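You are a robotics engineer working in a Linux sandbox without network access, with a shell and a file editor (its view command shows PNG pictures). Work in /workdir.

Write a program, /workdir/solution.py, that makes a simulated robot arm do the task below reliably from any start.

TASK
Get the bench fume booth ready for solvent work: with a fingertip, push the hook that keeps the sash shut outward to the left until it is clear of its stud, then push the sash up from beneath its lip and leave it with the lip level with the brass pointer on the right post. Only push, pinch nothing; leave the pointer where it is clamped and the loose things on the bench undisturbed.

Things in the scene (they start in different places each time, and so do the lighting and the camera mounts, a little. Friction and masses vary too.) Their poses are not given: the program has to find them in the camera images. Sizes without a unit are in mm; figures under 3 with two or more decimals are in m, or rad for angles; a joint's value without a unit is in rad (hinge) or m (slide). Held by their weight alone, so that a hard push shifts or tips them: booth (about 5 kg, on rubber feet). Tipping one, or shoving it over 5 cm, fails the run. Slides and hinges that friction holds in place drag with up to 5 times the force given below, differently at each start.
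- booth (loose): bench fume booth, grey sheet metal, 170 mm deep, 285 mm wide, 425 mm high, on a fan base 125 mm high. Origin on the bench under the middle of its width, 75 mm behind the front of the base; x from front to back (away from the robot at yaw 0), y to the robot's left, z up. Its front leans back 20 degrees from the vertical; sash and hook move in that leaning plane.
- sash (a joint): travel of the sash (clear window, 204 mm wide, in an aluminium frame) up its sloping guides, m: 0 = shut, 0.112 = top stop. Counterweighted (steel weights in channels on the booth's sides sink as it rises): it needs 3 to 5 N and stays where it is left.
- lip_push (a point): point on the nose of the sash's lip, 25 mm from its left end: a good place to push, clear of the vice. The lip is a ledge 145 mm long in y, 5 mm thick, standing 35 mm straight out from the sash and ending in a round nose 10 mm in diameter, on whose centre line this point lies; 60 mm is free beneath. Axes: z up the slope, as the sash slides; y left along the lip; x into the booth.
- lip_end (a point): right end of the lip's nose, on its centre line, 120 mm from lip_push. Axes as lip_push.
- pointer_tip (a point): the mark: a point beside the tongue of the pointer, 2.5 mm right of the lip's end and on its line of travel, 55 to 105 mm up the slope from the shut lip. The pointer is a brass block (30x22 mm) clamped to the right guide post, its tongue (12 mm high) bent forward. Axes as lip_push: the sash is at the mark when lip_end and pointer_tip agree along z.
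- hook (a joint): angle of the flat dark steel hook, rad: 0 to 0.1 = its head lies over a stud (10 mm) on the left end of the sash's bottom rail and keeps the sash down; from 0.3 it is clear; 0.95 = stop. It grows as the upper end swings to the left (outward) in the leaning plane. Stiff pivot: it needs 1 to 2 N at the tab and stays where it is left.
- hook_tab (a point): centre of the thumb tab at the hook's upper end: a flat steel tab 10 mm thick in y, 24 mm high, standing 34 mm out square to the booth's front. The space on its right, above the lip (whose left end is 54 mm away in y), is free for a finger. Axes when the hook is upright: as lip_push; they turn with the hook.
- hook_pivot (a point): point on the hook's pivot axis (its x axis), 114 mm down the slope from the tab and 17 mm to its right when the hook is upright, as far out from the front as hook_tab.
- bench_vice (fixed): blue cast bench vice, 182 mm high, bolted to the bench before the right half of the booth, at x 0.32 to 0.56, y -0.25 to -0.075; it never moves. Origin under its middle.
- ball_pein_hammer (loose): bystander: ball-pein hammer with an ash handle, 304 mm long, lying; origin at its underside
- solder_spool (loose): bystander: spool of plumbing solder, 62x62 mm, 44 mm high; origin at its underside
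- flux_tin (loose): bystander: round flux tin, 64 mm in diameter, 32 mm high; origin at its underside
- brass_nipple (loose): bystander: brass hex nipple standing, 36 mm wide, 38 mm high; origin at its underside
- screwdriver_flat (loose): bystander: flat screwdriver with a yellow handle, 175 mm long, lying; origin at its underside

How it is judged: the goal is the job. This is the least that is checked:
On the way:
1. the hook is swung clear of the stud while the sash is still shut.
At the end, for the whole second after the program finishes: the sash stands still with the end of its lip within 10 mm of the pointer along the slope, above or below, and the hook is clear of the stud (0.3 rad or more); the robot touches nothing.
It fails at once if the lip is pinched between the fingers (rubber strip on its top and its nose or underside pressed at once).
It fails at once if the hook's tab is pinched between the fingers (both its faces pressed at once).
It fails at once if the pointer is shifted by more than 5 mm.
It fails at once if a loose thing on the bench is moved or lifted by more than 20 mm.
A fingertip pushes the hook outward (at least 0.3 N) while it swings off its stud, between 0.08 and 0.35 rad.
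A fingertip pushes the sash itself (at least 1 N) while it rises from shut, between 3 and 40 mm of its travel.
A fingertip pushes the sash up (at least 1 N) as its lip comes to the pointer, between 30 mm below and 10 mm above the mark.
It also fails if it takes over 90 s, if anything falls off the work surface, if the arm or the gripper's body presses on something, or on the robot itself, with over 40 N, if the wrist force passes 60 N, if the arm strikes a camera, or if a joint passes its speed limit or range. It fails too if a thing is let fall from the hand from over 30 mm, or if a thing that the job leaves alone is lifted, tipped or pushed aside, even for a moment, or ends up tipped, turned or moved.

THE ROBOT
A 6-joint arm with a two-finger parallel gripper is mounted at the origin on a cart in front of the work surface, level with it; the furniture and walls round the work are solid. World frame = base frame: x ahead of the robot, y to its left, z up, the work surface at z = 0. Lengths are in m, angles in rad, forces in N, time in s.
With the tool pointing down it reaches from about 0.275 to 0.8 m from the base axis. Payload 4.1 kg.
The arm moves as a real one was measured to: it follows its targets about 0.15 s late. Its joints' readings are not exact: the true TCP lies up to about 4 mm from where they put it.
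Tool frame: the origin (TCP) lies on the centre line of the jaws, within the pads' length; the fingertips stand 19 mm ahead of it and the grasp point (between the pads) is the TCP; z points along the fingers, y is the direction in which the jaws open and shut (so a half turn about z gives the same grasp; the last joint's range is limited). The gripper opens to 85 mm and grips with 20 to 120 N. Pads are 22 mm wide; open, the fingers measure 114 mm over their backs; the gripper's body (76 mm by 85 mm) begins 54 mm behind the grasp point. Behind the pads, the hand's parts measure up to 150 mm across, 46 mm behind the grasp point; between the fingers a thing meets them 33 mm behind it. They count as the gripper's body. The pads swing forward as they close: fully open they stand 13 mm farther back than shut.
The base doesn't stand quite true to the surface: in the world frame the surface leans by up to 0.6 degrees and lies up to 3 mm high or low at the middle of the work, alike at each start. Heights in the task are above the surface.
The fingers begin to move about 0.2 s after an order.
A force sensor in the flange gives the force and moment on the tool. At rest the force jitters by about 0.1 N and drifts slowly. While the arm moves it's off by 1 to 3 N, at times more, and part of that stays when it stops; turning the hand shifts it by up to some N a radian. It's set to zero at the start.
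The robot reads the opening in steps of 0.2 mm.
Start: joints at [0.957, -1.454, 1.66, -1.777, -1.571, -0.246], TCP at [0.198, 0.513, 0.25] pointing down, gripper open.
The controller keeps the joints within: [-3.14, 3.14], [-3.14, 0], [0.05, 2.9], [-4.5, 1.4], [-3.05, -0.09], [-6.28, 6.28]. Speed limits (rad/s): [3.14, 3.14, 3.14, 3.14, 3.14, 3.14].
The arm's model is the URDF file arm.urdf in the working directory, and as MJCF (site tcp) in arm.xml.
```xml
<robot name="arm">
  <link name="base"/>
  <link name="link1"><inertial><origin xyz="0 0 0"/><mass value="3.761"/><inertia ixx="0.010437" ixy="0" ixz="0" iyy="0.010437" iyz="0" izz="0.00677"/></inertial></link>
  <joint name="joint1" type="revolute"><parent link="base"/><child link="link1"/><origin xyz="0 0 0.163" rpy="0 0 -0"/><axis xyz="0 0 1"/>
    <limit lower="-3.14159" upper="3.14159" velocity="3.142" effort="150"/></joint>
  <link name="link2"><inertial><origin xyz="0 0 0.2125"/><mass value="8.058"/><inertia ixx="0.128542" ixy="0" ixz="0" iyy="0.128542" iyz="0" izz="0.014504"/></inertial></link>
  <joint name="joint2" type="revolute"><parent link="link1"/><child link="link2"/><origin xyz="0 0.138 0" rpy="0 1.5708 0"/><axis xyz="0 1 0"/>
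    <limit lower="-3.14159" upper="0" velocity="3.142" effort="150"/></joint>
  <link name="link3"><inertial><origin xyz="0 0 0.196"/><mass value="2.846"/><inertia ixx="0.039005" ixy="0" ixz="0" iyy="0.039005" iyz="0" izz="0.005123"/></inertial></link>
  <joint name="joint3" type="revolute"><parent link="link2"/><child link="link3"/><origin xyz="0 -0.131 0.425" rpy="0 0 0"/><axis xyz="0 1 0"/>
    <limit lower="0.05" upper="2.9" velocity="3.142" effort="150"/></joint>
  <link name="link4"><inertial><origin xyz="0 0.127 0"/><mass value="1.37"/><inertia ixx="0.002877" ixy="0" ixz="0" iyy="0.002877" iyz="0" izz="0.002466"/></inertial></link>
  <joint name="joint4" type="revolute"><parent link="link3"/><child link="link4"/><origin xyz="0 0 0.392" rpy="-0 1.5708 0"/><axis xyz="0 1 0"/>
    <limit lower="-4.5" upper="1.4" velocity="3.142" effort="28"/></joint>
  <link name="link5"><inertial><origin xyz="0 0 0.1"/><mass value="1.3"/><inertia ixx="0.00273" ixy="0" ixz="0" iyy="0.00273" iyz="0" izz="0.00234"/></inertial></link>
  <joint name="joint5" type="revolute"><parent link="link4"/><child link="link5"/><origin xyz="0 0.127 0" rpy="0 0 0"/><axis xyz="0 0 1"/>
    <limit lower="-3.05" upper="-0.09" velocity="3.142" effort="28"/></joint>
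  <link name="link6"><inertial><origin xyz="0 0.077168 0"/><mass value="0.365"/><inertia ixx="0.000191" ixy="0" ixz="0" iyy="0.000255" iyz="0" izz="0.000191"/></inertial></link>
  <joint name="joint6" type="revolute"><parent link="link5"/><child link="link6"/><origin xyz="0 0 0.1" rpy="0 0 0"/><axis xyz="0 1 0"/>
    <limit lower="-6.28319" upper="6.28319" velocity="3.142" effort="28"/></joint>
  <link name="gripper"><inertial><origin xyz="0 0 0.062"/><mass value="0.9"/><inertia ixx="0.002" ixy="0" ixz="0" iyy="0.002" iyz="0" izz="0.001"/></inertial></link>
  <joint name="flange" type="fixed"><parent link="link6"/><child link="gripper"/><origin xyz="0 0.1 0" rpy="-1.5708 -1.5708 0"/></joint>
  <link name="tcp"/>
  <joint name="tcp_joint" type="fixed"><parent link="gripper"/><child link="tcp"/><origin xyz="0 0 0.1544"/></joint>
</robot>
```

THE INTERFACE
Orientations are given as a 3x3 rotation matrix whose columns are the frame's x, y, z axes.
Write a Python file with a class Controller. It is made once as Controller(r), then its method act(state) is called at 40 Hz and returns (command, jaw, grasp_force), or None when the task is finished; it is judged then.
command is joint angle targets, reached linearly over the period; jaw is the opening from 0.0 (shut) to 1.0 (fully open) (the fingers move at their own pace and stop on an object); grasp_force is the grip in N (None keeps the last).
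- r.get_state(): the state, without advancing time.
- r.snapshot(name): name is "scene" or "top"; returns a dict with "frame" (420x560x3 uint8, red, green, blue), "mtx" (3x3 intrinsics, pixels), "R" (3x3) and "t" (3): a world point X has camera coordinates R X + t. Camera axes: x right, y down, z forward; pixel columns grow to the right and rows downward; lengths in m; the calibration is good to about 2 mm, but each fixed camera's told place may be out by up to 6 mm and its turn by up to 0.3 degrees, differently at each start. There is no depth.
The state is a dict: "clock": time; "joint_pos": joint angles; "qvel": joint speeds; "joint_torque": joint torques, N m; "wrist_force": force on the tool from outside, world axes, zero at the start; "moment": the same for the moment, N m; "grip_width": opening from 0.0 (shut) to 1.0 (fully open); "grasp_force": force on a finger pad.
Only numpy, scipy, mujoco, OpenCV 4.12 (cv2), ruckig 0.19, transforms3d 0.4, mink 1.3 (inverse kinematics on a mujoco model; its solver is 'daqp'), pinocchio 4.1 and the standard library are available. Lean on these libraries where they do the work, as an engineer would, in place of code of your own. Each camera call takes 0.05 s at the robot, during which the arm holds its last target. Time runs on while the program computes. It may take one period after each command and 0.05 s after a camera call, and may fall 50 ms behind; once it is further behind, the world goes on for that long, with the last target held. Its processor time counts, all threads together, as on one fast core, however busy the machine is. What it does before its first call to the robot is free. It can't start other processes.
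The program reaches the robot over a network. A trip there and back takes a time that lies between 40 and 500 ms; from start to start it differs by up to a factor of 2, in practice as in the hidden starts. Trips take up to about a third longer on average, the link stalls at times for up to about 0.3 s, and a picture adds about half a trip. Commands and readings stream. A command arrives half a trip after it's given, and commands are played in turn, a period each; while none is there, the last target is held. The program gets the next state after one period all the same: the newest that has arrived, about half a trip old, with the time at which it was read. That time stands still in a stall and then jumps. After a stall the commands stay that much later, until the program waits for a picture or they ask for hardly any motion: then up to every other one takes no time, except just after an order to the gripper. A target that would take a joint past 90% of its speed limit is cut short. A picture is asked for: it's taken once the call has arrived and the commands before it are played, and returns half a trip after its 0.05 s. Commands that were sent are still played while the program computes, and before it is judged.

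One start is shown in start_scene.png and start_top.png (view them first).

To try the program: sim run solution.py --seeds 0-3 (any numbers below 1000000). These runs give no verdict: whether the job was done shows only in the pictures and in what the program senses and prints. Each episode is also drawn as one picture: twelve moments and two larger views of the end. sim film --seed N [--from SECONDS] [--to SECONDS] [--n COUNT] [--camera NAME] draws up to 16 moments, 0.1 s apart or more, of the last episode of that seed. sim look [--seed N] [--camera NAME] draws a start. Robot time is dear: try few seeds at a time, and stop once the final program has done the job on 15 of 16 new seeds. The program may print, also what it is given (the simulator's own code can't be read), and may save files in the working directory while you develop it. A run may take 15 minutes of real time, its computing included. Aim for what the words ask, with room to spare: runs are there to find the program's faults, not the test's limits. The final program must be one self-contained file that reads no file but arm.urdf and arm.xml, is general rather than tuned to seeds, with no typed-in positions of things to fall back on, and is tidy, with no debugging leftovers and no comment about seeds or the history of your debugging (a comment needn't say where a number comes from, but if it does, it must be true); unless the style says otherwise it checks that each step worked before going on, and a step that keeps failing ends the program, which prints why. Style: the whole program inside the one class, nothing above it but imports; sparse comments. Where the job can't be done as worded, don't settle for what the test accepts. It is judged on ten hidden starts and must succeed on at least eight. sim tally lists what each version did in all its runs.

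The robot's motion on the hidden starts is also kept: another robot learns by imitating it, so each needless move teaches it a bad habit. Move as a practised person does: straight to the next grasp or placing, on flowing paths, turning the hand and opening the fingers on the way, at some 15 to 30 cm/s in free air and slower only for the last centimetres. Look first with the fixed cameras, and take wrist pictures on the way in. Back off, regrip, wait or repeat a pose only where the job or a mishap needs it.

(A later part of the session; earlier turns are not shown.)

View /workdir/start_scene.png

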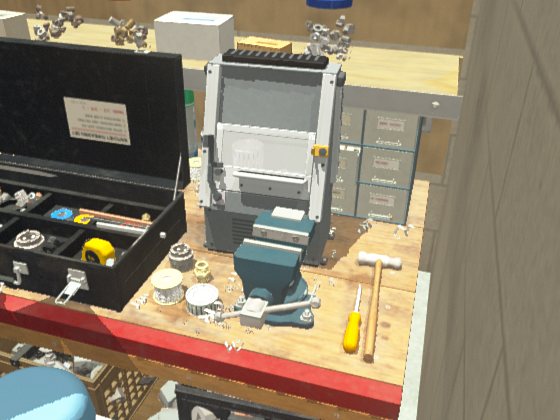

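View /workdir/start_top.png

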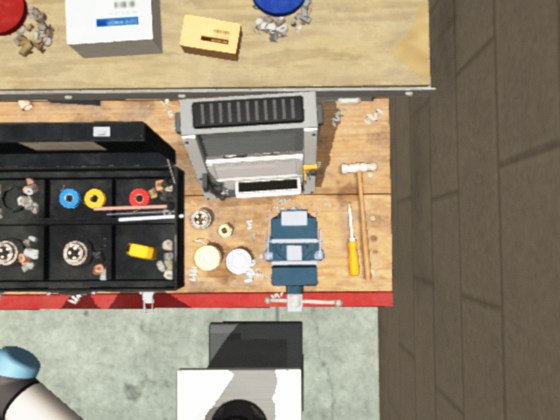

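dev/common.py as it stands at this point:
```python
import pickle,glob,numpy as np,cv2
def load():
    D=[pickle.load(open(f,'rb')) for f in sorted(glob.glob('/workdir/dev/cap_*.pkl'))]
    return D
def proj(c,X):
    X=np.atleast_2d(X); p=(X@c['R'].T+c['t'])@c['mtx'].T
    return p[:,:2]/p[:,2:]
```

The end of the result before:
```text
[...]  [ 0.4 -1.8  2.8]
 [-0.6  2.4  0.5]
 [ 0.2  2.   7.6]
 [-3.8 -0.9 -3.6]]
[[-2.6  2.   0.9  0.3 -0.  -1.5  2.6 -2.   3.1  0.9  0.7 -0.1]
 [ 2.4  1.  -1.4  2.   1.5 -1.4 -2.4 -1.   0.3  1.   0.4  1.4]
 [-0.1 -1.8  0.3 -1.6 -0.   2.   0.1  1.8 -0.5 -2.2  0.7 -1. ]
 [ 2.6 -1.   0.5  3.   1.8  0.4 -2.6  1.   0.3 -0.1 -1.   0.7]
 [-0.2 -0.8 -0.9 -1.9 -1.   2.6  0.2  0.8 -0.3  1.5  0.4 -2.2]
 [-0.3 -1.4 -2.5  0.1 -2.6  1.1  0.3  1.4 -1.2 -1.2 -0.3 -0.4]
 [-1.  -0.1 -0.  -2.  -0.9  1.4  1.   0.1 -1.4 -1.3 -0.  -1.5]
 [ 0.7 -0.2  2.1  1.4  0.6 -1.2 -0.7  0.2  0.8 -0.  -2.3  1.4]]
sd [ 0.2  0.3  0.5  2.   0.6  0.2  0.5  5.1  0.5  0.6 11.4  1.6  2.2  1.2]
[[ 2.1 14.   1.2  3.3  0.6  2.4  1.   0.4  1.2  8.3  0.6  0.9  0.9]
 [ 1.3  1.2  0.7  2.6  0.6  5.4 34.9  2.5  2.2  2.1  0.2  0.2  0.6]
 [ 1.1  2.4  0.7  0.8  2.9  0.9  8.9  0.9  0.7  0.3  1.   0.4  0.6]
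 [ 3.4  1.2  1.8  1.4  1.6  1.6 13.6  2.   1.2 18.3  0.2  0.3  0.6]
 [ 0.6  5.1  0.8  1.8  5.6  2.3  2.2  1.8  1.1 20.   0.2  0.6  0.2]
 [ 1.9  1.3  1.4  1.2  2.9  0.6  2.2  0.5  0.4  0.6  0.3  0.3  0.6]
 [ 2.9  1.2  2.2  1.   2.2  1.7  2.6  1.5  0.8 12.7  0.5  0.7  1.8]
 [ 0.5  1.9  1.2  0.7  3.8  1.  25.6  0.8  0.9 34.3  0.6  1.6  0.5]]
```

```bash
cd /workdir/dev; cat > rect.py <<'E'
from common import *
C=pickle.load(open('local.pkl','rb'))
def rect(c,o,a,b,n,m,k=4):
    u,v=np.meshgrid(np.arange(n*k)/k,np.arange(m*k)/k);X=(np.array(o)+u[...,None]*a+v[...,None]*b)/1000
    p=proj(c,X.reshape(-1,3)).reshape(*u.shape,2).astype('f4');return cv2.remap(c['frame'],p[...,0],p[...,1],cv2.INTER_CUBIC).astype('f4')
def grid(im,l0,l1,k=4):
    im=im[...,::-1].clip(0,255).astype('u1').copy()
    for i in range(0,im.shape[1],10*k):
        for j in range(0,im.shape[0],10*k): cv2.circle(im,(i,j),1,(0,0,255),-1)
    for i in range(0,im.shape[1],20*k):cv2.putText(im,str(l0-i//k),(i,12),0,.45,(255,0,0),1)
    for j in range(0,im.shape[0],20*k):cv2.putText(im,str(l1-j//k),(0,j+4),0,.45,(255,0,0),1)
    return im
a=np.mean([rect(c['scene'],(-30,140,-100),[0,-1,0],[0,0,-1],280,170,5) for c in C],0)
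b=np.mean([rect(c['top'],(20,140,-190),[0,-1,0],[-1,0,0],280,70,5) for c in C],0)
e=np.mean([rect(c['top'],(20,140,-122),[0,-1,0],[-1,0,0],280,70,5) for c in C],0)
cv2.imwrite('a.png',np.vstack([grid(a,140,-100,5),grid(b,140,20,5),grid(e,140,20,5)]))
E
python rect.py; python -c "
from common import *
d=load()[5]
cv2.imwrite('b.png',np.hstack([cv2.resize(d['scene']['frame'][30:330,60:260,::-1],None,fx=4,fy=4,interpolation=cv2.INTER_CUBIC),cv2.resize(d['top']['frame'][60:360,40:240,::-1],None,fx=4,fy=4,interpolation=cv2.INTER_CUBIC)]))"
```

View /workdir/dev/a.png

View /workdir/dev/b.png

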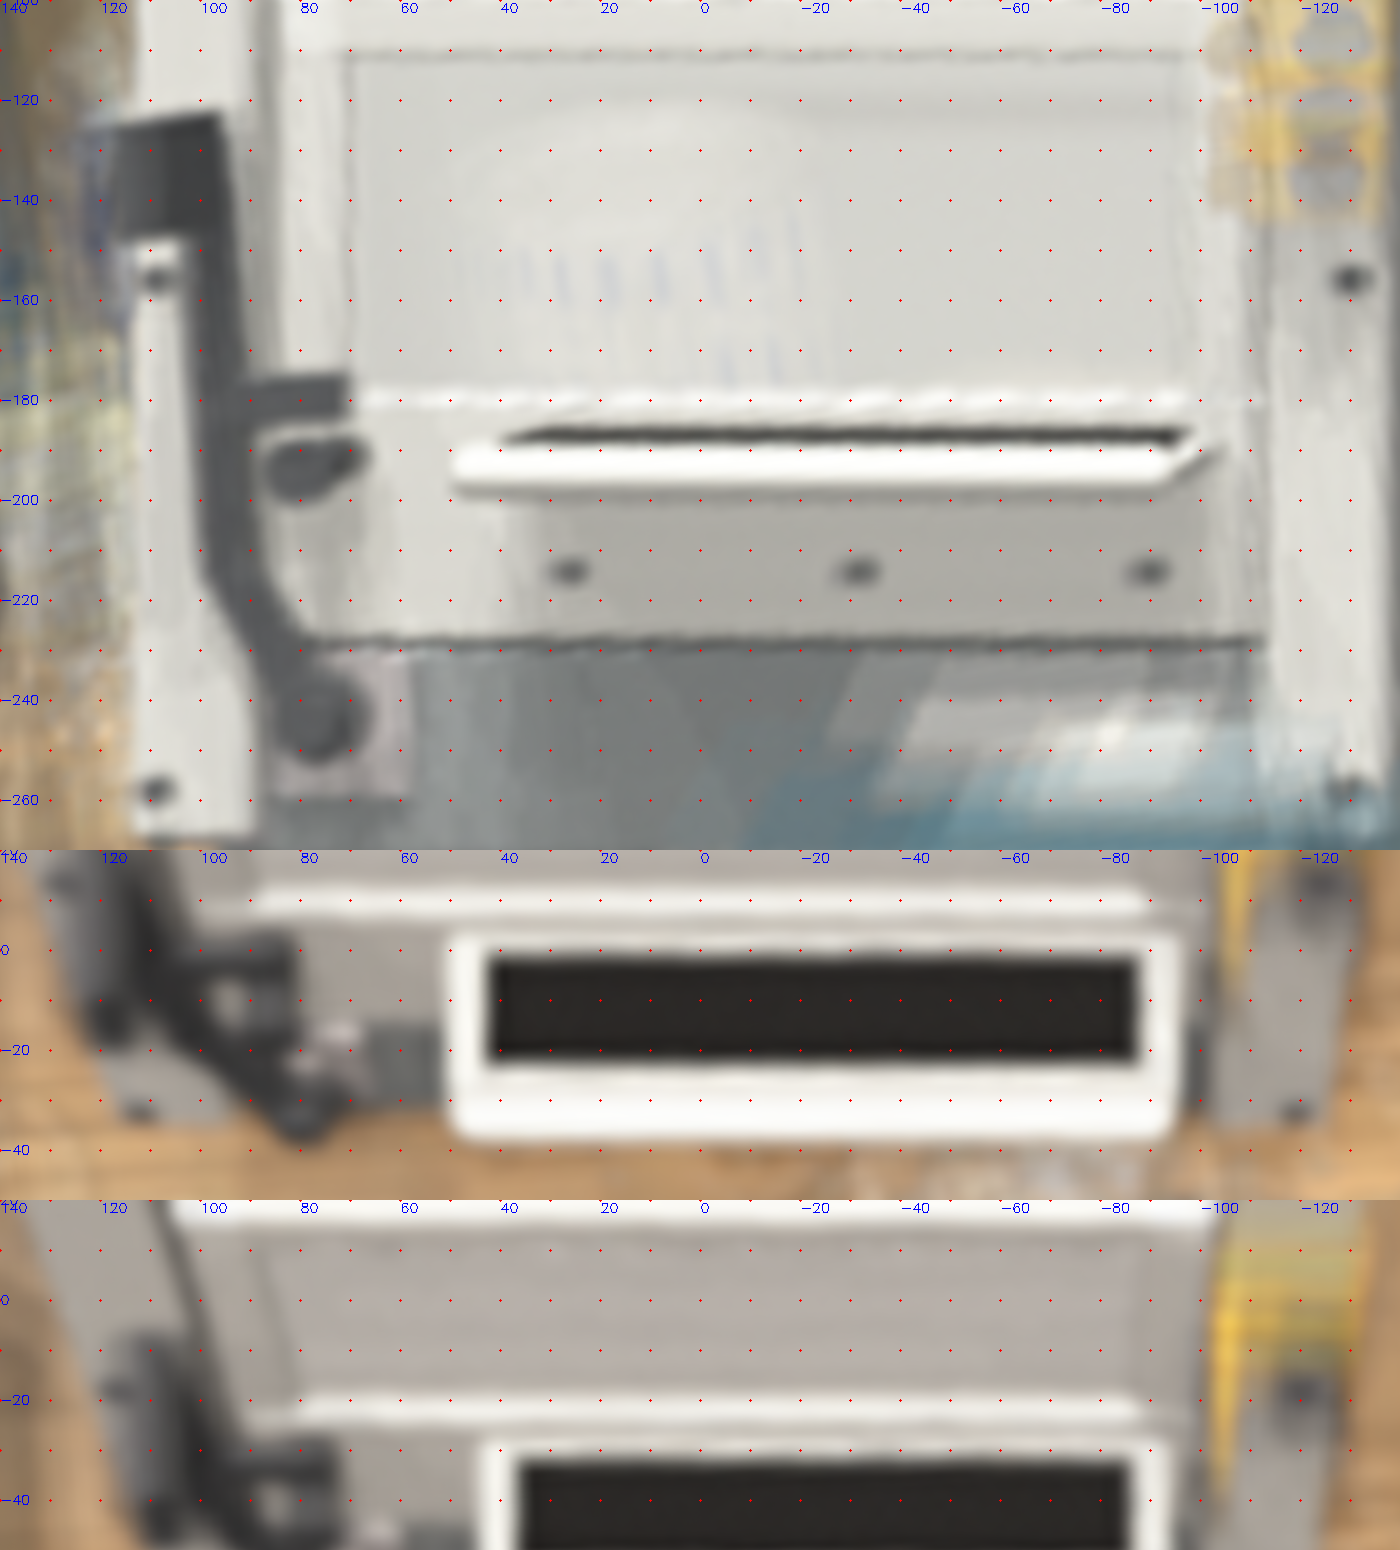

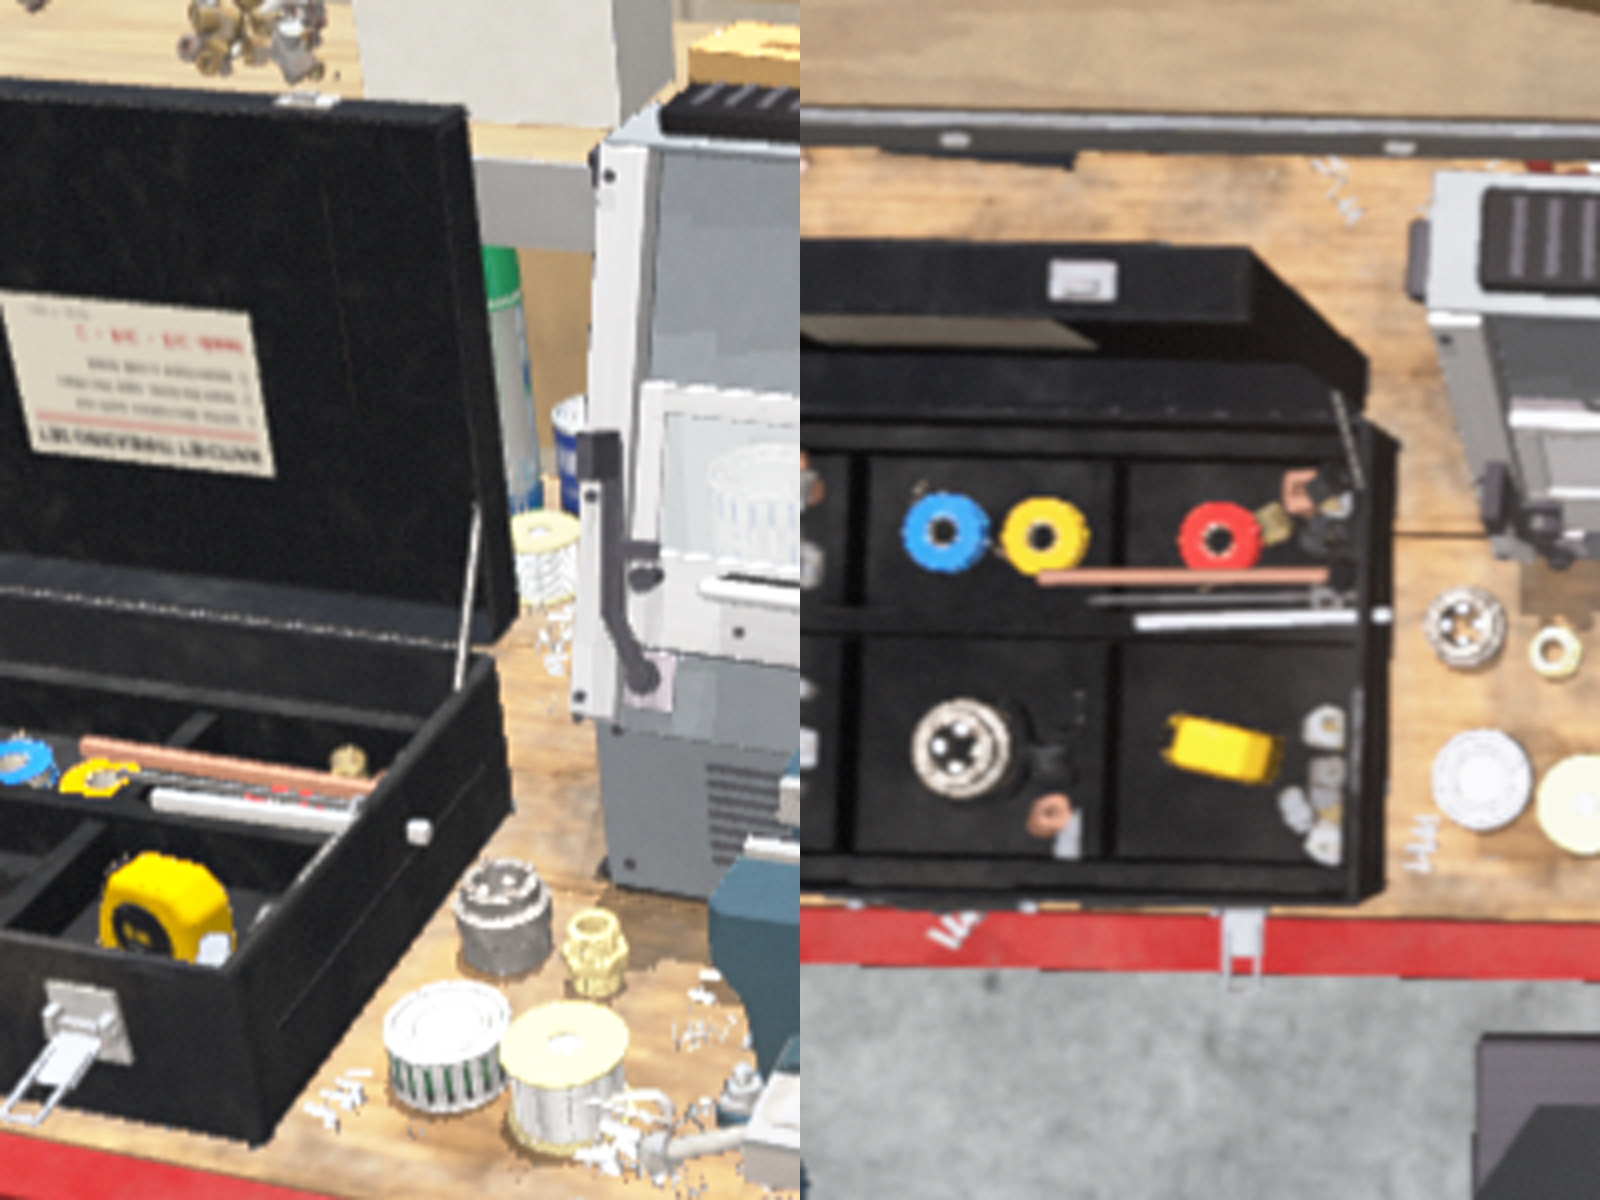

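```bash
cd /workdir; cat > solution.py <<'E'
import cv2
import mink
import mujoco
import numpy as np
from scipy.interpolate import BSpline
from scipy.ndimage import map_coordinates, uniform_filter1d
from scipy.optimize import least_squares
from scipy.spatial.transform import Rotation


class Controller:
    """Unhooks the fume booth's sash and raises it to the pointer with the shut fingers."""

    class Failed(Exception):
        pass

    DT = 0.025
    GRIP = 20.0
    FORCE_LIMIT = 35.0

    # Booth frame: origin between the posts' top screws, x into the booth, y left, z up the slope.
    LEAN = np.radians(20)
    ORIGIN_HEIGHT = 0.394
    SCREWS = np.array([[0, 123, 0], [0, -123, 0], [0, 123, -160], [0, -123, -160],
                       [0, 123, -265], [0, -123, -265],
                       [5.4, 40, -221], [5.4, -20, -221], [5.4, -80, -221]]) / 1000
    STRIP_ENDS = np.array([[-11.8, 42.8, -190], [-11.8, -85.8, -190]]) / 1000
    STRIP_SIZE = np.array([0.021, 0.129])
    LIP_PUSH = np.array([-0.031, 0.025, -0.1935])
    NOSE_RADIUS = 0.005
    PIVOT = np.array([-0.023, 0.087, -0.2485])
    TAB = np.array([0.0, 0.017, 0.114])

    TIP_AHEAD = 0.019
    PAD_HALF_WIDTH = 0.011
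    HOOK_SWING = 0.53
    HOOK_CLEAR = 0.36
    LIP_OVERLAP = 0.013
    LIP_GAP = 0.012
    # Hand turns from square to the front: tipped down to clear the vice, and at the hook
    # aimed left so that only the fingertip meets the tab.
    DIP = np.radians(10)
    HOOK_TURN = np.array([0, DIP, np.radians(15)])
    LIP_TURN = np.array([0, DIP, 0])

    def __init__(self, r):
        self.robot = r
        self.arm = mink.Configuration(mujoco.MjModel.from_xml_path("arm.xml"))
        self.reach = mink.FrameTask("tcp", "site", position_cost=1.0, orientation_cost=0.3)
        self.limits = [mink.ConfigurationLimit(self.arm.model)]
        self.script = self.job()

    def act(self, state):
        self.state = state
        try:
            return next(self.script), 0.0, self.GRIP
        except self.Failed as reason:
            print("Stopped:", reason)
        except StopIteration:
            pass
        return None

    # ---- the job ----

    def job(self):
        self.arm.update(self.state["joint_pos"])
        rise = self.survey()
        self.pose = self.starting_pose()
        yield from self.open_hook()
        yield from self.raise_sash(rise)
        yield from self.withdraw()

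    def open_hook(self):
        swing = self.HOOK_SWING
        for attempt in range(3):
            if attempt == 0:
                yield from self.move(self.way_in() + self.hook_stroke(swing))
            else:
                back = self.pose[:3] + [-0.06, 0, 0]
                yield from self.move([(back, self.LIP_TURN, 0.15)] + self.hook_stroke(swing))
            if self.state["grip_width"] > 0.1:
                raise self.Failed("the fingers did not shut")
            yield from self.move(self.way_to_lip())
            angle = self.hook_angle(self.robot.snapshot("top"))
            print(f"hook at {angle:.2f} rad")
            if angle >= self.HOOK_CLEAR:
                return
            swing += 0.08
        raise self.Failed("the hook does not come clear of its stud")

    def raise_sash(self, rise):
        goal = self.under_lip() + [0, 0, rise]
        way = [(self.under_lip() + [0, 0, s], self.LIP_TURN, speed)
               for s, speed in ((0.0, 0.035), (0.008, 0.035), (rise / 2, 0.09))]
        for _ in range(3):
            yield from self.move(way + [(goal, self.LIP_TURN, 0.05)], settle=0.15)
            short = rise - self.sash_travel(rise)
            print(f"lip {-short * 1000:+.1f} mm from the mark")
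            if abs(short) <= 0.005:
                return
            if short < 0 or short > 0.025:
                break
            goal, way = goal + [0, 0, short], []
        yield from self.withdraw()
        raise self.Failed("the lip did not come level with the pointer")

    def withdraw(self):
        tip = self.pose[:3]
        yield from self.move([(tip + [-0.002, 0, -0.010], self.LIP_TURN, 0.08),
                              (tip + [-0.025, 0, -0.012], self.LIP_TURN, 0.18),
                              (tip + [-0.075, 0, -0.012], self.LIP_TURN, 0.2)])

    # ---- ways: lists of (fingertip in the booth frame, hand turn, speed) ----

    def on_hook(self, angle, offset):
        return self.PIVOT + Rotation.from_rotvec([-angle, 0, 0]).apply(self.TAB + offset)

    def under_lip(self):
        drop = ((self.PAD_HALF_WIDTH + self.NOSE_RADIUS) / np.cos(self.DIP)
                + self.LIP_OVERLAP * np.tan(self.DIP))
        return self.LIP_PUSH + [self.LIP_OVERLAP, 0, -drop]

    def way_in(self):
        start, turn = self.pose[:3], self.pose[3:]
        front = self.on_hook(0, [-0.14, 0.03, -0.01])
        return [(start + share * (front - start), self.HOOK_TURN + left * (turn - self.HOOK_TURN), 0.3)
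                for share, left in ((0.3, 0.72), (0.65, 0.35), (1.0, 0.05))]

    def hook_stroke(self, swing):
        entry = [([-0.065, -0.032, 0], 0.2), ([-0.02, -0.035, 0], 0.12), ([0.004, -0.032, 0], 0.06)]
        return ([(self.on_hook(0, offset), self.HOOK_TURN, speed) for offset, speed in entry]
                + [(self.on_hook(angle, [0.004, -0.013, 0]), self.HOOK_TURN, speed)
                   for angle, speed in zip(np.linspace(0, swing, 6), (0.04, 0.04, 0.07, 0.08, 0.08, 0.08))])

    def way_to_lip(self):
        tip, goal = self.pose[:3], self.under_lip() - [0, 0, self.LIP_GAP]
        return [(tip + [-0.004, -0.014, 0.004], self.HOOK_TURN, 0.12),
                (tip + [-0.05, -0.04, 0], self.HOOK_TURN, 0.2),
                (goal + [-0.06, 0.03, 0.008], self.LIP_TURN, 0.2),
                (goal + [-0.035, 0.003, 0], self.LIP_TURN, 0.12),
                (goal, self.LIP_TURN, 0.06)]

    # ---- motion ----

    def starting_pose(self):
        tcp = self.arm.get_transform_frame_to_world("tcp", "site")
        hand = self.axes.inv() * Rotation.from_matrix(tcp.rotation().as_matrix())
        squares = [Rotation.from_matrix([[0, 0, 1], [0, s, 0], [-s, 0, 0]]) for s in (1, -1)]
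        self.square = min(squares, key=lambda square: (hand * square.inv()).magnitude())
        tip = self.axes.inv().apply(tcp.translation() - self.origin) + hand.apply([0, 0, self.TIP_AHEAD])
        return np.r_[tip, (hand * self.square.inv()).as_rotvec()]

    def move(self, way, settle=0.0):
        poses = self.timed_path(way)
        for pose in [*poses, *[poses[-1]] * round(settle / self.DT)]:
            if np.linalg.norm(self.state["wrist_force"]) > self.FORCE_LIMIT:
                raise self.Failed("the hand met too much resistance")
            yield self.joints_for(pose)

    def timed_path(self, way, accel=0.6):
        """One pose per period along the B-spline that has the way as its control points."""
        points = np.array([np.r_[self.pose, way[0][2]]] + [np.r_[tip, turn, speed] for tip, turn, speed in way])
        degree = min(3, len(points) - 1)
        knots = np.r_[[0] * degree, np.linspace(0, 1, len(points) - degree + 1), [1] * degree]
        spline = BSpline(knots, points, degree)
        u = np.linspace(0, 1, 400)
        samples = spline(u)
        steps = np.diff(samples[:, :6] * [1, 1, 1, 0.1, 0.1, 0.1], axis=0)
        ds = np.linalg.norm(steps, axis=1)
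        s = np.r_[0, np.cumsum(ds)]
        bend = np.linalg.norm(np.diff(steps / ds[:, None], axis=0), axis=1) / ds[1:]
        v2 = np.minimum(samples[:, 6] ** 2, np.r_[0, accel / (bend + 1e-6), 0])
        v2 = np.minimum.accumulate(v2 - 2 * accel * s) + 2 * accel * s
        v2 = np.minimum.accumulate((v2 + 2 * accel * s)[::-1])[::-1] - 2 * accel * s
        v = np.sqrt(np.maximum(v2, 0))
        t = np.r_[0, np.cumsum(2 * ds / (v[1:] + v[:-1]))]
        ticks = np.arange(-2 * self.DT, t[-1] + 4 * self.DT, self.DT)
        along = uniform_filter1d(np.interp(ticks, t, s), 7, mode="nearest")
        return spline(np.interp(along, s, u))[:, :6]

    def joints_for(self, pose):
        hand = self.axes * Rotation.from_rotvec(pose[3:]) * self.square
        tcp = self.origin + self.axes.apply(pose[:3]) - hand.apply([0, 0, self.TIP_AHEAD])
        self.reach.set_target(mink.SE3.from_rotation_and_translation(mink.SO3.from_matrix(hand.as_matrix()), tcp))
        for _ in range(2):
            velocity = mink.solve_ik(self.arm, [self.reach], self.DT, "daqp", damping=1e-8, limits=self.limits)
            self.arm.integrate_inplace(velocity, self.DT)
        if np.linalg.norm(self.reach.compute_error(self.arm)) > 0.002:
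            raise self.Failed("the path is out of the arm's reach")
        self.pose = pose
        return self.arm.q

    # ---- vision ----

    def survey(self):
        """Finds the booth and returns how far the sash has to rise."""
        for _ in range(3):
            top, scene = self.robot.snapshot("top"), self.robot.snapshot("scene")
            try:
                self.locate_booth(top, scene)
                rise = self.pointer_height(scene)
                print(f"booth at {self.origin.round(3)}, mark {rise * 1000:.1f} mm above the lip")
                return rise
            except self.Failed as reason:
                failure = reason
        raise failure

    def locate_booth(self, top, scene):
        """Fits the booth's pose, and a small turn of each camera, to the rubber strip and the screws."""
        def booth(p):
            return p[:3], Rotation.from_euler("xy", p[4:6]) * Rotation.from_euler("ZY", [p[3], self.LEAN])

        def cameras(p):
            origin, axes = booth(p)
            return [shot["mtx"] @ Rotation.from_rotvec(turn).as_matrix()
                    @ np.c_[shot["R"] @ axes.as_matrix(), shot["R"] @ origin + shot["t"]]
                    for shot, turn in ((top, p[6:9]), (scene, p[9:12]))]

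        guess = np.r_[0, 0, self.ORIGIN_HEIGHT, np.zeros(9)]
        height = self.ORIGIN_HEIGHT + booth(guess)[1].apply(self.STRIP_ENDS[0])[2]
        level = top["mtx"] @ np.c_[top["R"], top["R"][:, 2] * height + top["t"]]
        ends = self.find_strip(top, level)
        left, right = self.unproject(level, ends)
        guess[3] = np.arctan2(right[0] - left[0], left[1] - right[1])
        guess[:2] = (left + right) / 2 - booth(guess)[1].apply(self.STRIP_ENDS.mean(0))[:2]

        top_cam, scene_cam = cameras(guess)
        marks = [np.r_[self.SCREWS[:2], self.STRIP_ENDS], self.SCREWS]
        seen = np.r_[self.find_screws(top, self.project(top_cam, self.SCREWS[:2]), 4), ends,
                     self.find_screws(scene, self.project(scene_cam, self.SCREWS), 12)]

        def misfit(p):
            return np.vstack([self.project(cam, m) for cam, m in zip(cameras(p), marks)]) - seen

        def residuals(p):
            e = np.nan_to_num(misfit(p)).ravel() / 0.3
            return np.r_[e / (1 + e * e / 4) ** 0.25, (p[2] - self.ORIGIN_HEIGHT) / 0.002, p[4:] / 0.004]

        fit = least_squares(residuals, guess, x_scale=0.003, ftol=1e-4, max_nfev=30).x
        if np.sum(np.linalg.norm(misfit(fit), axis=1) < 1.2) < 8:
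            raise self.Failed("the booth's screws are not where its lip says they should be")
        self.origin, self.axes = booth(fit)
        self.top_cam, self.scene_cam = cameras(fit)
        self.top_marks = seen[:4]

    def find_strip(self, shot, cam):
        """Pixels of the left and right end of the lip's rubber strip, which lies near z = 0 of cam."""
        zoom = 3
        grey = cv2.resize(self.grey(shot), None, fx=zoom, fy=zoom)
        best, least = None, 0.009
        for threshold in (130, 100, 160, 70):
            for outline in cv2.findContours((grey < threshold).astype(np.uint8), cv2.RETR_LIST, cv2.CHAIN_APPROX_SIMPLE)[0]:
                if not 300 < cv2.contourArea(outline) / zoom ** 2 < 1200:
                    continue
                pixels = ((outline[:, 0] + 0.5) / zoom - 0.5).astype(np.float32)
                flat = self.unproject(cam, pixels).astype(np.float32)
                size = np.sort(cv2.minAreaRect(flat)[1])
                error = np.linalg.norm(size - self.STRIP_SIZE)
                if error < least and cv2.contourArea(flat) > 0.8 * size.prod():
                    best, least = pixels, error
            if least < 0.005:
                break
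        if best is None:
            raise self.Failed("the lip is not in sight")
        m = cv2.moments(best)
        spread, directions = np.linalg.eigh(np.array([[m["mu20"], m["mu11"]], [m["mu11"], m["mu02"]]]) / m["m00"])
        half = directions[:, 1] * np.sqrt(3 * spread[1])
        ends = np.array([m["m10"], m["m01"]]) / m["m00"] + np.array([half, -half])
        return ends[np.argsort(-self.unproject(cam, ends)[:, 1])]

    def find_screws(self, shot, expected, search):
        """Centres of the dark dots near the expected pixels, NaN for those not seen."""
        grey = self.grey(shot).astype(np.float32)
        around = cv2.morphologyEx(grey, cv2.MORPH_CLOSE, cv2.getStructuringElement(cv2.MORPH_ELLIPSE, (5, 5)))
        dots = cv2.GaussianBlur((around - grey) / (around + 20), (0, 0), 0.9)

        def patch(centre, radius):
            return cv2.getRectSubPix(dots, (2 * radius + 1,) * 2, tuple(map(float, centre)))

        votes = cv2.GaussianBlur(sum(np.minimum(patch(p, search), 0.25) for p in expected), (0, 0), 0.7)
        found = expected + cv2.minMaxLoc(votes)[3] - search
        for p in found:
            for _ in range(3):
                dot = patch(p, 2)
                if dot.max() < 0.12:
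                    p[:] = np.nan
                    break
                m = cv2.moments(np.maximum(dot - 0.4 * dot.max(), 0))
                p += np.array([m["m10"], m["m01"]]) / m["m00"] - 2
        return found

    def pointer_height(self, scene):
        """Middle of the brass block on the right post, measured up the slope from the shut lip."""
        heights = np.arange(0.03, 0.13, 0.0005)
        y, z = np.meshgrid(np.linspace(-0.128, -0.108, 21), self.LIP_PUSH[2] + heights)
        red, _, blue = scene["frame"].astype(float).transpose(2, 0, 1)
        brass = self.sample((red - blue) / (red + blue + 20), self.scene_cam, np.dstack([np.full_like(y, -0.008), y, z]))
        profile = np.percentile(brass, 85, axis=1)
        rows = heights[profile > (profile.max() + np.median(profile)) / 2]
        if profile.max() < 0.2 or not 0.015 < np.ptp(rows) < 0.032:
            raise self.Failed("the pointer is not in sight")
        return (rows[0] + rows[-1]) / 2

    def hook_angle(self, top):
        """The angle at which the hook's outline covers the darkest pixels."""
        body = [[0.016, y, z] for y in (-0.003, 0, 0.003) for z in np.linspace(-0.08, -0.015, 14)]
        tab = [[x, y, z] for x in np.linspace(-0.014, 0.014, 5) for y in (-0.003, 0.003) for z in (-0.008, 0, 0.01)]
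        angles = np.arange(0, 0.96, 0.01)
        points = np.array([self.on_hook(angle, np.array(body + tab)) for angle in angles])
        shade = np.maximum(self.sample(self.grey(top), self.top_cam, points), 60)
        return angles[shade.mean(axis=1).argmin()]

    def sash_travel(self, expected):
        """How far the strip has moved up the slope since the survey, relative to the top screws."""
        for _ in range(3):
            top = self.robot.snapshot("top")
            cam = self.top_cam.copy()
            cam[:, 3] += cam[:, 2] * (self.STRIP_ENDS[0, 2] + expected)
            try:
                strip = self.find_strip(top, cam).mean(0)
            except self.Failed:
                continue
            drift = np.nan_to_num(self.find_screws(top, np.nan_to_num(self.top_marks[:2]), 3) - self.top_marks[:2]).mean(0)
            travels = np.arange(-0.01, 0.125, 0.0002)
            track = self.project(self.top_cam, self.STRIP_ENDS.mean(0) + np.outer(travels, [0, 0, 1]))
            track += self.top_marks[2:].mean(0) - self.project(self.top_cam, self.STRIP_ENDS.mean(0))
            return travels[np.linalg.norm(track + drift - strip, axis=1).argmin()]
        yield_ = None
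        raise self.Failed("the raised lip is not in sight")

    @staticmethod
    def grey(shot):
        return cv2.cvtColor(shot["frame"], cv2.COLOR_RGB2GRAY)

    @staticmethod
    def project(cam, points):
        h = points @ cam[:, :3].T + cam[:, 3]
        return h[..., :2] / h[..., 2:]

    @staticmethod
    def unproject(cam, pixels):
        """Where the pixels' rays meet the plane z = 0."""
        return cv2.perspectiveTransform(np.float64([pixels]), np.linalg.inv(cam[:, [0, 1, 3]]))[0]

    def sample(self, image, cam, points):
        pixels = self.project(cam, points)
        return map_coordinates(image, [pixels[..., 1], pixels[..., 0]], output=float, order=1)
E
sed -i '/yield_ = None/d' solution.py
cat > dev/off.py <<'E'
import sys,time;sys.path[:0]=['/workdir','/workdir/dev']
from common import *
from solution import Controller
import matplotlib
E
cat > dev/off.py <<'E'
import sys,time;sys.path[:0]=['/workdir','/workdir/dev']
from common import *
from solution import Controller
np.set_printoptions(precision=3,suppress=True,linewidth=160)
class R:
    def __init__(s,d):s.d=d
    def snapshot(s,n):return s.d[n]
ims=[]
for i,d in enumerate(load()):
    c=Controller(R(d));c.state=d['state'];c.arm.update(c.state['joint_pos']);t=time.time();rise=c.survey();t=time.time()-t
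    print(' t %.2f'%t,c.axes.as_euler('ZYX',degrees=True),'hook',c.hook_angle(d['top']),'trav',c.sash_travel(0))
    y,z=np.meshgrid(np.arange(-.09,-.145,-.00025),c.LIP_PUSH[2]+rise+np.arange(.03,-.03,-.00025))
    im=np.dstack([c.sample(d['scene']['frame'][...,k],c.scene_cam,np.dstack([y*0-.008,y,z])) for k in(2,1,0)]);im[120,::4]=(255,0,0);ims.append(im)
    c.pose=c.starting_pose();Q=[];P=[];W=[];t=time.time()
    for w in(lambda:c.way_in()+c.hook_stroke(.53),c.way_to_lip):
        for q in c.move(w()):Q.append(q);P.append(c.pose);W.append(np.r_[c.origin+c.axes.apply(c.pose[:3]),c.arm.data.xpos[4],c.arm.data.xpos[6]])
        print('  n',len(Q),end='')
    Q=np.array(Q);print(' ms/tick',(time.time()-t)/len(Q)*1e3,'qd',np.abs(np.diff(Q,axis=0)).max(0)*40,'qdd',np.abs(np.diff(Q,2,axis=0)).max()*1600)
    if i==2:
        for k in range(0,len(Q)-1,6):print(k,(P[k][:3]*1000).round(),'v %.2f'%(np.linalg.norm(P[k+1][:3]-P[k][:3])*40),W[k],Q[k].round(2))
cv2.imwrite('dev/a.png',np.hstack(ims))
E
python dev/off.py
```

View /workdir/dev/a.png

```text
booth at [ 0.663 -0.033  0.393], mark 69.3 mm above the lip
 t 0.06 [ 5.057 19.746  0.102] hook 0.02 trav 2.6020852139652106e-17
  n 178  n 248 ms/tick 0.31280613714648836 qd [1.287 0.887 0.744 0.953 0.902 0.414] qdd 3.519165697922233
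booth at [ 0.67  -0.085  0.394], mark 94.5 mm above the lip
 t 0.04 [-5.779 20.151  0.168] hook 0.07 trav 2.6020852139652106e-17
  n 182  n 252 ms/tick 0.30947961504497223 qd [1.042 0.703 0.692 0.725 0.665 0.195] qdd 2.5599379832087266
booth at [ 0.648 -0.086  0.394], mark 58.8 mm above the lip
 t 0.03 [ 1.084 19.945  0.093] hook 0.02 trav 2.6020852139652106e-17
  n 182  n 252 ms/tick 0.2232231791057284 qd [1.389 0.93  0.742 1.063 0.941 0.515] qdd 3.7860706697614432
0 [-357.  607. -303.] v 0.02 [0.198 0.513 0.231 0.244 0.358 0.505 0.198 0.513 0.505] [ 0.96 -1.45  1.66 -1.78 -1.57 -0.25]
6 [-355.  602. -302.] v 0.06 [0.2   0.508 0.232 0.243 0.351 0.504 0.198 0.506 0.506] [ 0.95 -1.47  1.68 -1.79 -1.57 -0.25]
12 [-350.  590. -298.] v 0.14 [0.207 0.496 0.234 0.241 0.333 0.504 0.199 0.489 0.508] [ 0.93 -1.51  1.72 -1.82 -1.58 -0.24]
18 [-340.  565. -289.] v 0.24 [0.219 0.472 0.239 0.236 0.297 0.502 0.201 0.455 0.511] [ 0.88 -1.58  1.8  -1.88 -1.58 -0.25]
24 [-326.  530. -278.] v 0.29 [0.238 0.437 0.245 0.227 0.247 0.497 0.203 0.406 0.514] [ 0.81 -1.68  1.91 -1.97 -1.59 -0.26]
30 [-310.  492. -265.] v 0.29 [0.258 0.399 0.251 0.214 0.195 0.49  0.204 0.355 0.516] [ 0.72 -1.79  2.01 -2.05 -1.58 -0.28]
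36 [-294.  453. -252.] v 0.29 [0.278 0.361 0.258 0.199 0.147 0.482 0.204 0.305 0.515] [ 0.61 -1.9   2.11 -2.13 -1.56 -0.31]
42 [-278.  415. -239.] v 0.29 [0.298 0.323 0.265 0.181 0.102 0.471 0.204 0.256 0.513] [ 0.48 -2.    2.2  -2.2  -1.51 -0.35]
48 [-262.  376. -226.] v 0.29 [0.317 0.285 0.272 0.161 0.062 0.46  0.204 0.21  0.509] [ 0.32 -2.1   2.28 -2.26 -1.44 -0.4 ]
54 [-247.  338. -213.] v 0.29 [0.337 0.247 0.278 0.139 0.028 0.448 0.204 0.166 0.502] [ 0.15 -2.19  2.34 -2.3  -1.35 -0.47]
60 [-231.  300. -200.] v 0.29 [0.357 0.209 0.285 0.116 0.001 0.438 0.204 0.124 0.495] [-0.05 -2.27  2.4  -2.32 -1.22 -0.54]
66 [-215.  261. -187.] v 0.29 [ 0.377  0.17   0.292  0.096 -0.018  0.428  0.207  0.084  0.487] [-0.26 -2.33  2.44 -2.31 -1.09 -0.62]
72 [-198.  223. -175.] v 0.29 [ 0.398  0.132  0.298  0.083 -0.033  0.42   0.212  0.046  0.478] [-0.45 -2.36  2.47 -2.31 -0.95 -0.69]
78 [-181.  185. -162.] v 0.29 [ 0.419  0.095  0.303  0.08  -0.047  0.412  0.219  0.011  0.469] [-0.61 -2.34  2.49 -2.33 -0.84 -0.73]
84 [-161.  149. -152.] v 0.28 [ 0.443  0.06   0.306  0.087 -0.065  0.402  0.231 -0.021  0.459] [-0.71 -2.27  2.49 -2.4  -0.75 -0.73]
90 [-137.  118. -143.] v 0.26 [ 0.468  0.029  0.306  0.103 -0.087  0.389  0.249 -0.05   0.449] [-0.75 -2.16  2.49 -2.54 -0.71 -0.7 ]
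96 [-111.   93. -138.] v 0.22 [ 0.495  0.005  0.302  0.128 -0.111  0.376  0.271 -0.072  0.439] [-0.76 -2.02  2.47 -2.7  -0.7  -0.64]
102 [ -84.   77. -135.] v 0.19 [ 0.522 -0.011  0.295  0.155 -0.13   0.363  0.295 -0.086  0.429] [-0.73 -1.89  2.44 -2.84 -0.71 -0.59]
108 [ -60.   71. -135.] v 0.14 [ 0.545 -0.017  0.288  0.181 -0.142  0.352  0.318 -0.092  0.421] [-0.7  -1.78  2.4  -2.95 -0.73 -0.54]
114 [ -40.   70. -134.] v 0.11 [ 0.563 -0.017  0.281  0.202 -0.149  0.343  0.336 -0.092  0.414] [-0.66 -1.71  2.37 -3.02 -0.76 -0.5 ]
120 [ -27.   72. -134.] v 0.08 [ 0.576 -0.015  0.277  0.218 -0.151  0.337  0.349 -0.089  0.409] [-0.63 -1.66  2.35 -3.07 -0.78 -0.47]
126 [ -20.   79. -135.] v 0.05 [ 0.582 -0.008  0.274  0.227 -0.148  0.334  0.355 -0.082  0.407] [-0.6  -1.64  2.34 -3.1  -0.8  -0.44]
132 [ -19.   87. -135.] v 0.05 [ 0.583 -0.     0.274  0.23  -0.144  0.332  0.356 -0.075  0.407] [-0.59 -1.63  2.34 -3.12 -0.81 -0.43]
138 [ -19.   93. -135.] v 0.04 [ 0.583  0.006  0.274  0.231 -0.14   0.331  0.356 -0.068  0.406] [-0.57 -1.63  2.34 -3.13 -0.83 -0.41]
144 [ -19.   99. -135.] v 0.04 [ 0.582  0.013  0.273  0.233 -0.136  0.33   0.355 -0.062  0.406] [-0.55 -1.63  2.35 -3.14 -0.84 -0.4 ]
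150 [ -19.  106. -136.] v 0.05 [ 0.582  0.019  0.272  0.234 -0.132  0.329  0.355 -0.056  0.405] [-0.54 -1.63  2.35 -3.16 -0.85 -0.38]
156 [ -19.  115. -138.] v 0.07 [ 0.581  0.028  0.271  0.236 -0.126  0.326  0.354 -0.047  0.403] [-0.52 -1.63  2.36 -3.18 -0.87 -0.37]
162 [ -19.  125. -141.] v 0.08 [ 0.58   0.038  0.268  0.238 -0.119  0.323  0.353 -0.037  0.401] [-0.49 -1.63  2.37 -3.21 -0.89 -0.34]
168 [ -19.  136. -146.] v 0.08 [ 0.578  0.049  0.264  0.239 -0.112  0.318  0.351 -0.026  0.396] [-0.46 -1.62  2.38 -3.24 -0.91 -0.32]
174 [ -19.  145. -151.] v 0.04 [ 0.576  0.058  0.259  0.24  -0.105  0.312  0.349 -0.016  0.392] [-0.44 -1.61  2.39 -3.27 -0.93 -0.3 ]
180 [ -19.  148. -152.] v 0.00 [ 0.576  0.061  0.258  0.24  -0.104  0.311  0.349 -0.014  0.39 ] [-0.43 -1.61  2.39 -3.28 -0.93 -0.3 ]
186 [ -19.  147. -152.] v 0.04 [ 0.575  0.06   0.258  0.24  -0.104  0.311  0.348 -0.015  0.391] [-0.44 -1.61  2.39 -3.27 -0.93 -0.3 ]
192 [ -25.  137. -150.] v 0.12 [ 0.571  0.05   0.261  0.231 -0.109  0.316  0.343 -0.024  0.394] [-0.47 -1.64  2.4  -3.24 -0.9  -0.33]
198 [ -40.  124. -152.] v 0.15 [ 0.557  0.036  0.265  0.21  -0.114  0.321  0.329 -0.036  0.398] [-0.53 -1.69  2.43 -3.19 -0.87 -0.37]
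204 [ -57.  108. -160.] v 0.17 [ 0.538  0.021  0.263  0.184 -0.114  0.321  0.309 -0.044  0.397] [-0.59 -1.75  2.48 -3.15 -0.85 -0.41]
210 [ -69.   90. -176.] v 0.19 [ 0.522  0.002  0.252  0.162 -0.111  0.311  0.289 -0.047  0.387] [-0.64 -1.79  2.54 -3.18 -0.86 -0.42]
216 [ -72.   71. -195.] v 0.18 [ 0.512 -0.018  0.235  0.149 -0.108  0.294  0.277 -0.046  0.371] [-0.66 -1.77  2.59 -3.28 -0.91 -0.42]
222 [ -68.   51. -212.] v 0.16 [ 0.511 -0.037  0.218  0.147 -0.11   0.275  0.274 -0.049  0.354] [-0.68 -1.71  2.62 -3.39 -0.95 -0.41]
228 [ -55.   36. -221.] v 0.13 [ 0.521 -0.052  0.205  0.157 -0.118  0.262  0.284 -0.058  0.342] [-0.68 -1.62  2.6  -3.47 -0.97 -0.4 ]
234 [ -39.   29. -223.] v 0.10 [ 0.534 -0.059  0.197  0.172 -0.126  0.254  0.298 -0.064  0.334] [-0.67 -1.55  2.57 -3.52 -0.99 -0.39]
240 [ -27.   26. -224.] v 0.07 [ 0.546 -0.061  0.193  0.185 -0.132  0.248  0.309 -0.066  0.329] [-0.65 -1.5   2.54 -3.55 -1.   -0.37]
246 [ -19.   25. -224.] v 0.02 [ 0.553 -0.062  0.19   0.194 -0.134  0.245  0.317 -0.067  0.326] [-0.63 -1.47  2.53 -3.57 -1.02 -0.36]
booth at [ 0.654 -0.079  0.394], mark 83.8 mm above the lip
 t 0.05 [-4.716 20.057  0.315] hook 0.02 trav 2.6020852139652106e-17
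  n 181  n 251 ms/tick 0.33377651199401615 qd [1.132 0.764 0.715 0.774 0.745 0.229] qdd 2.791584452369733
booth at [ 0.679 -0.066  0.394], mark 84.3 mm above the lip
 t 0.04 [-4.897 19.932  0.173] hook 0.0 trav 0.00020000000000002655
  n 181  n 251 ms/tick 0.40467136884590543 qd [0.993 0.675 0.688 0.716 0.629 0.165] qdd 2.568918898932182
booth at [ 0.665 -0.077  0.395], mark 103.3 mm above the lip
 t 0.05 [-1.319 19.868  0.146] hook 0.04 trav 2.6020852139652106e-17
  n 182  n 252 ms/tick 0.27948144882444353 qd [1.186 0.809 0.716 0.833 0.8   0.313] qdd 3.067425846762717
booth at [ 0.677 -0.045  0.394], mark 56.5 mm above the lip
 t 0.04 [-2.35  19.84   0.085] hook 0.0 trav 0.00020000000000002655
  n 179  n 249 ms/tick 0.3893040270211706 qd [1.02  0.698 0.699 0.726 0.668 0.178] qdd 2.53765260413914
booth at [ 0.668 -0.039  0.393], mark 68.8 mm above the lip
 t 0.06 [-3.082 19.818  0.252] hook 0.07 trav 2.6020852139652106e-17
  n 178  n 248 ms/tick 0.42503495370188066 qd [1.019 0.694 0.709 0.724 0.663 0.164] qdd 2.6152056703690363
[ WARN:0@2.196] global loadsave.cpp:1063 imwrite_ Unsupported depth image for selected encoder is fallbacked to CV_8U.
```

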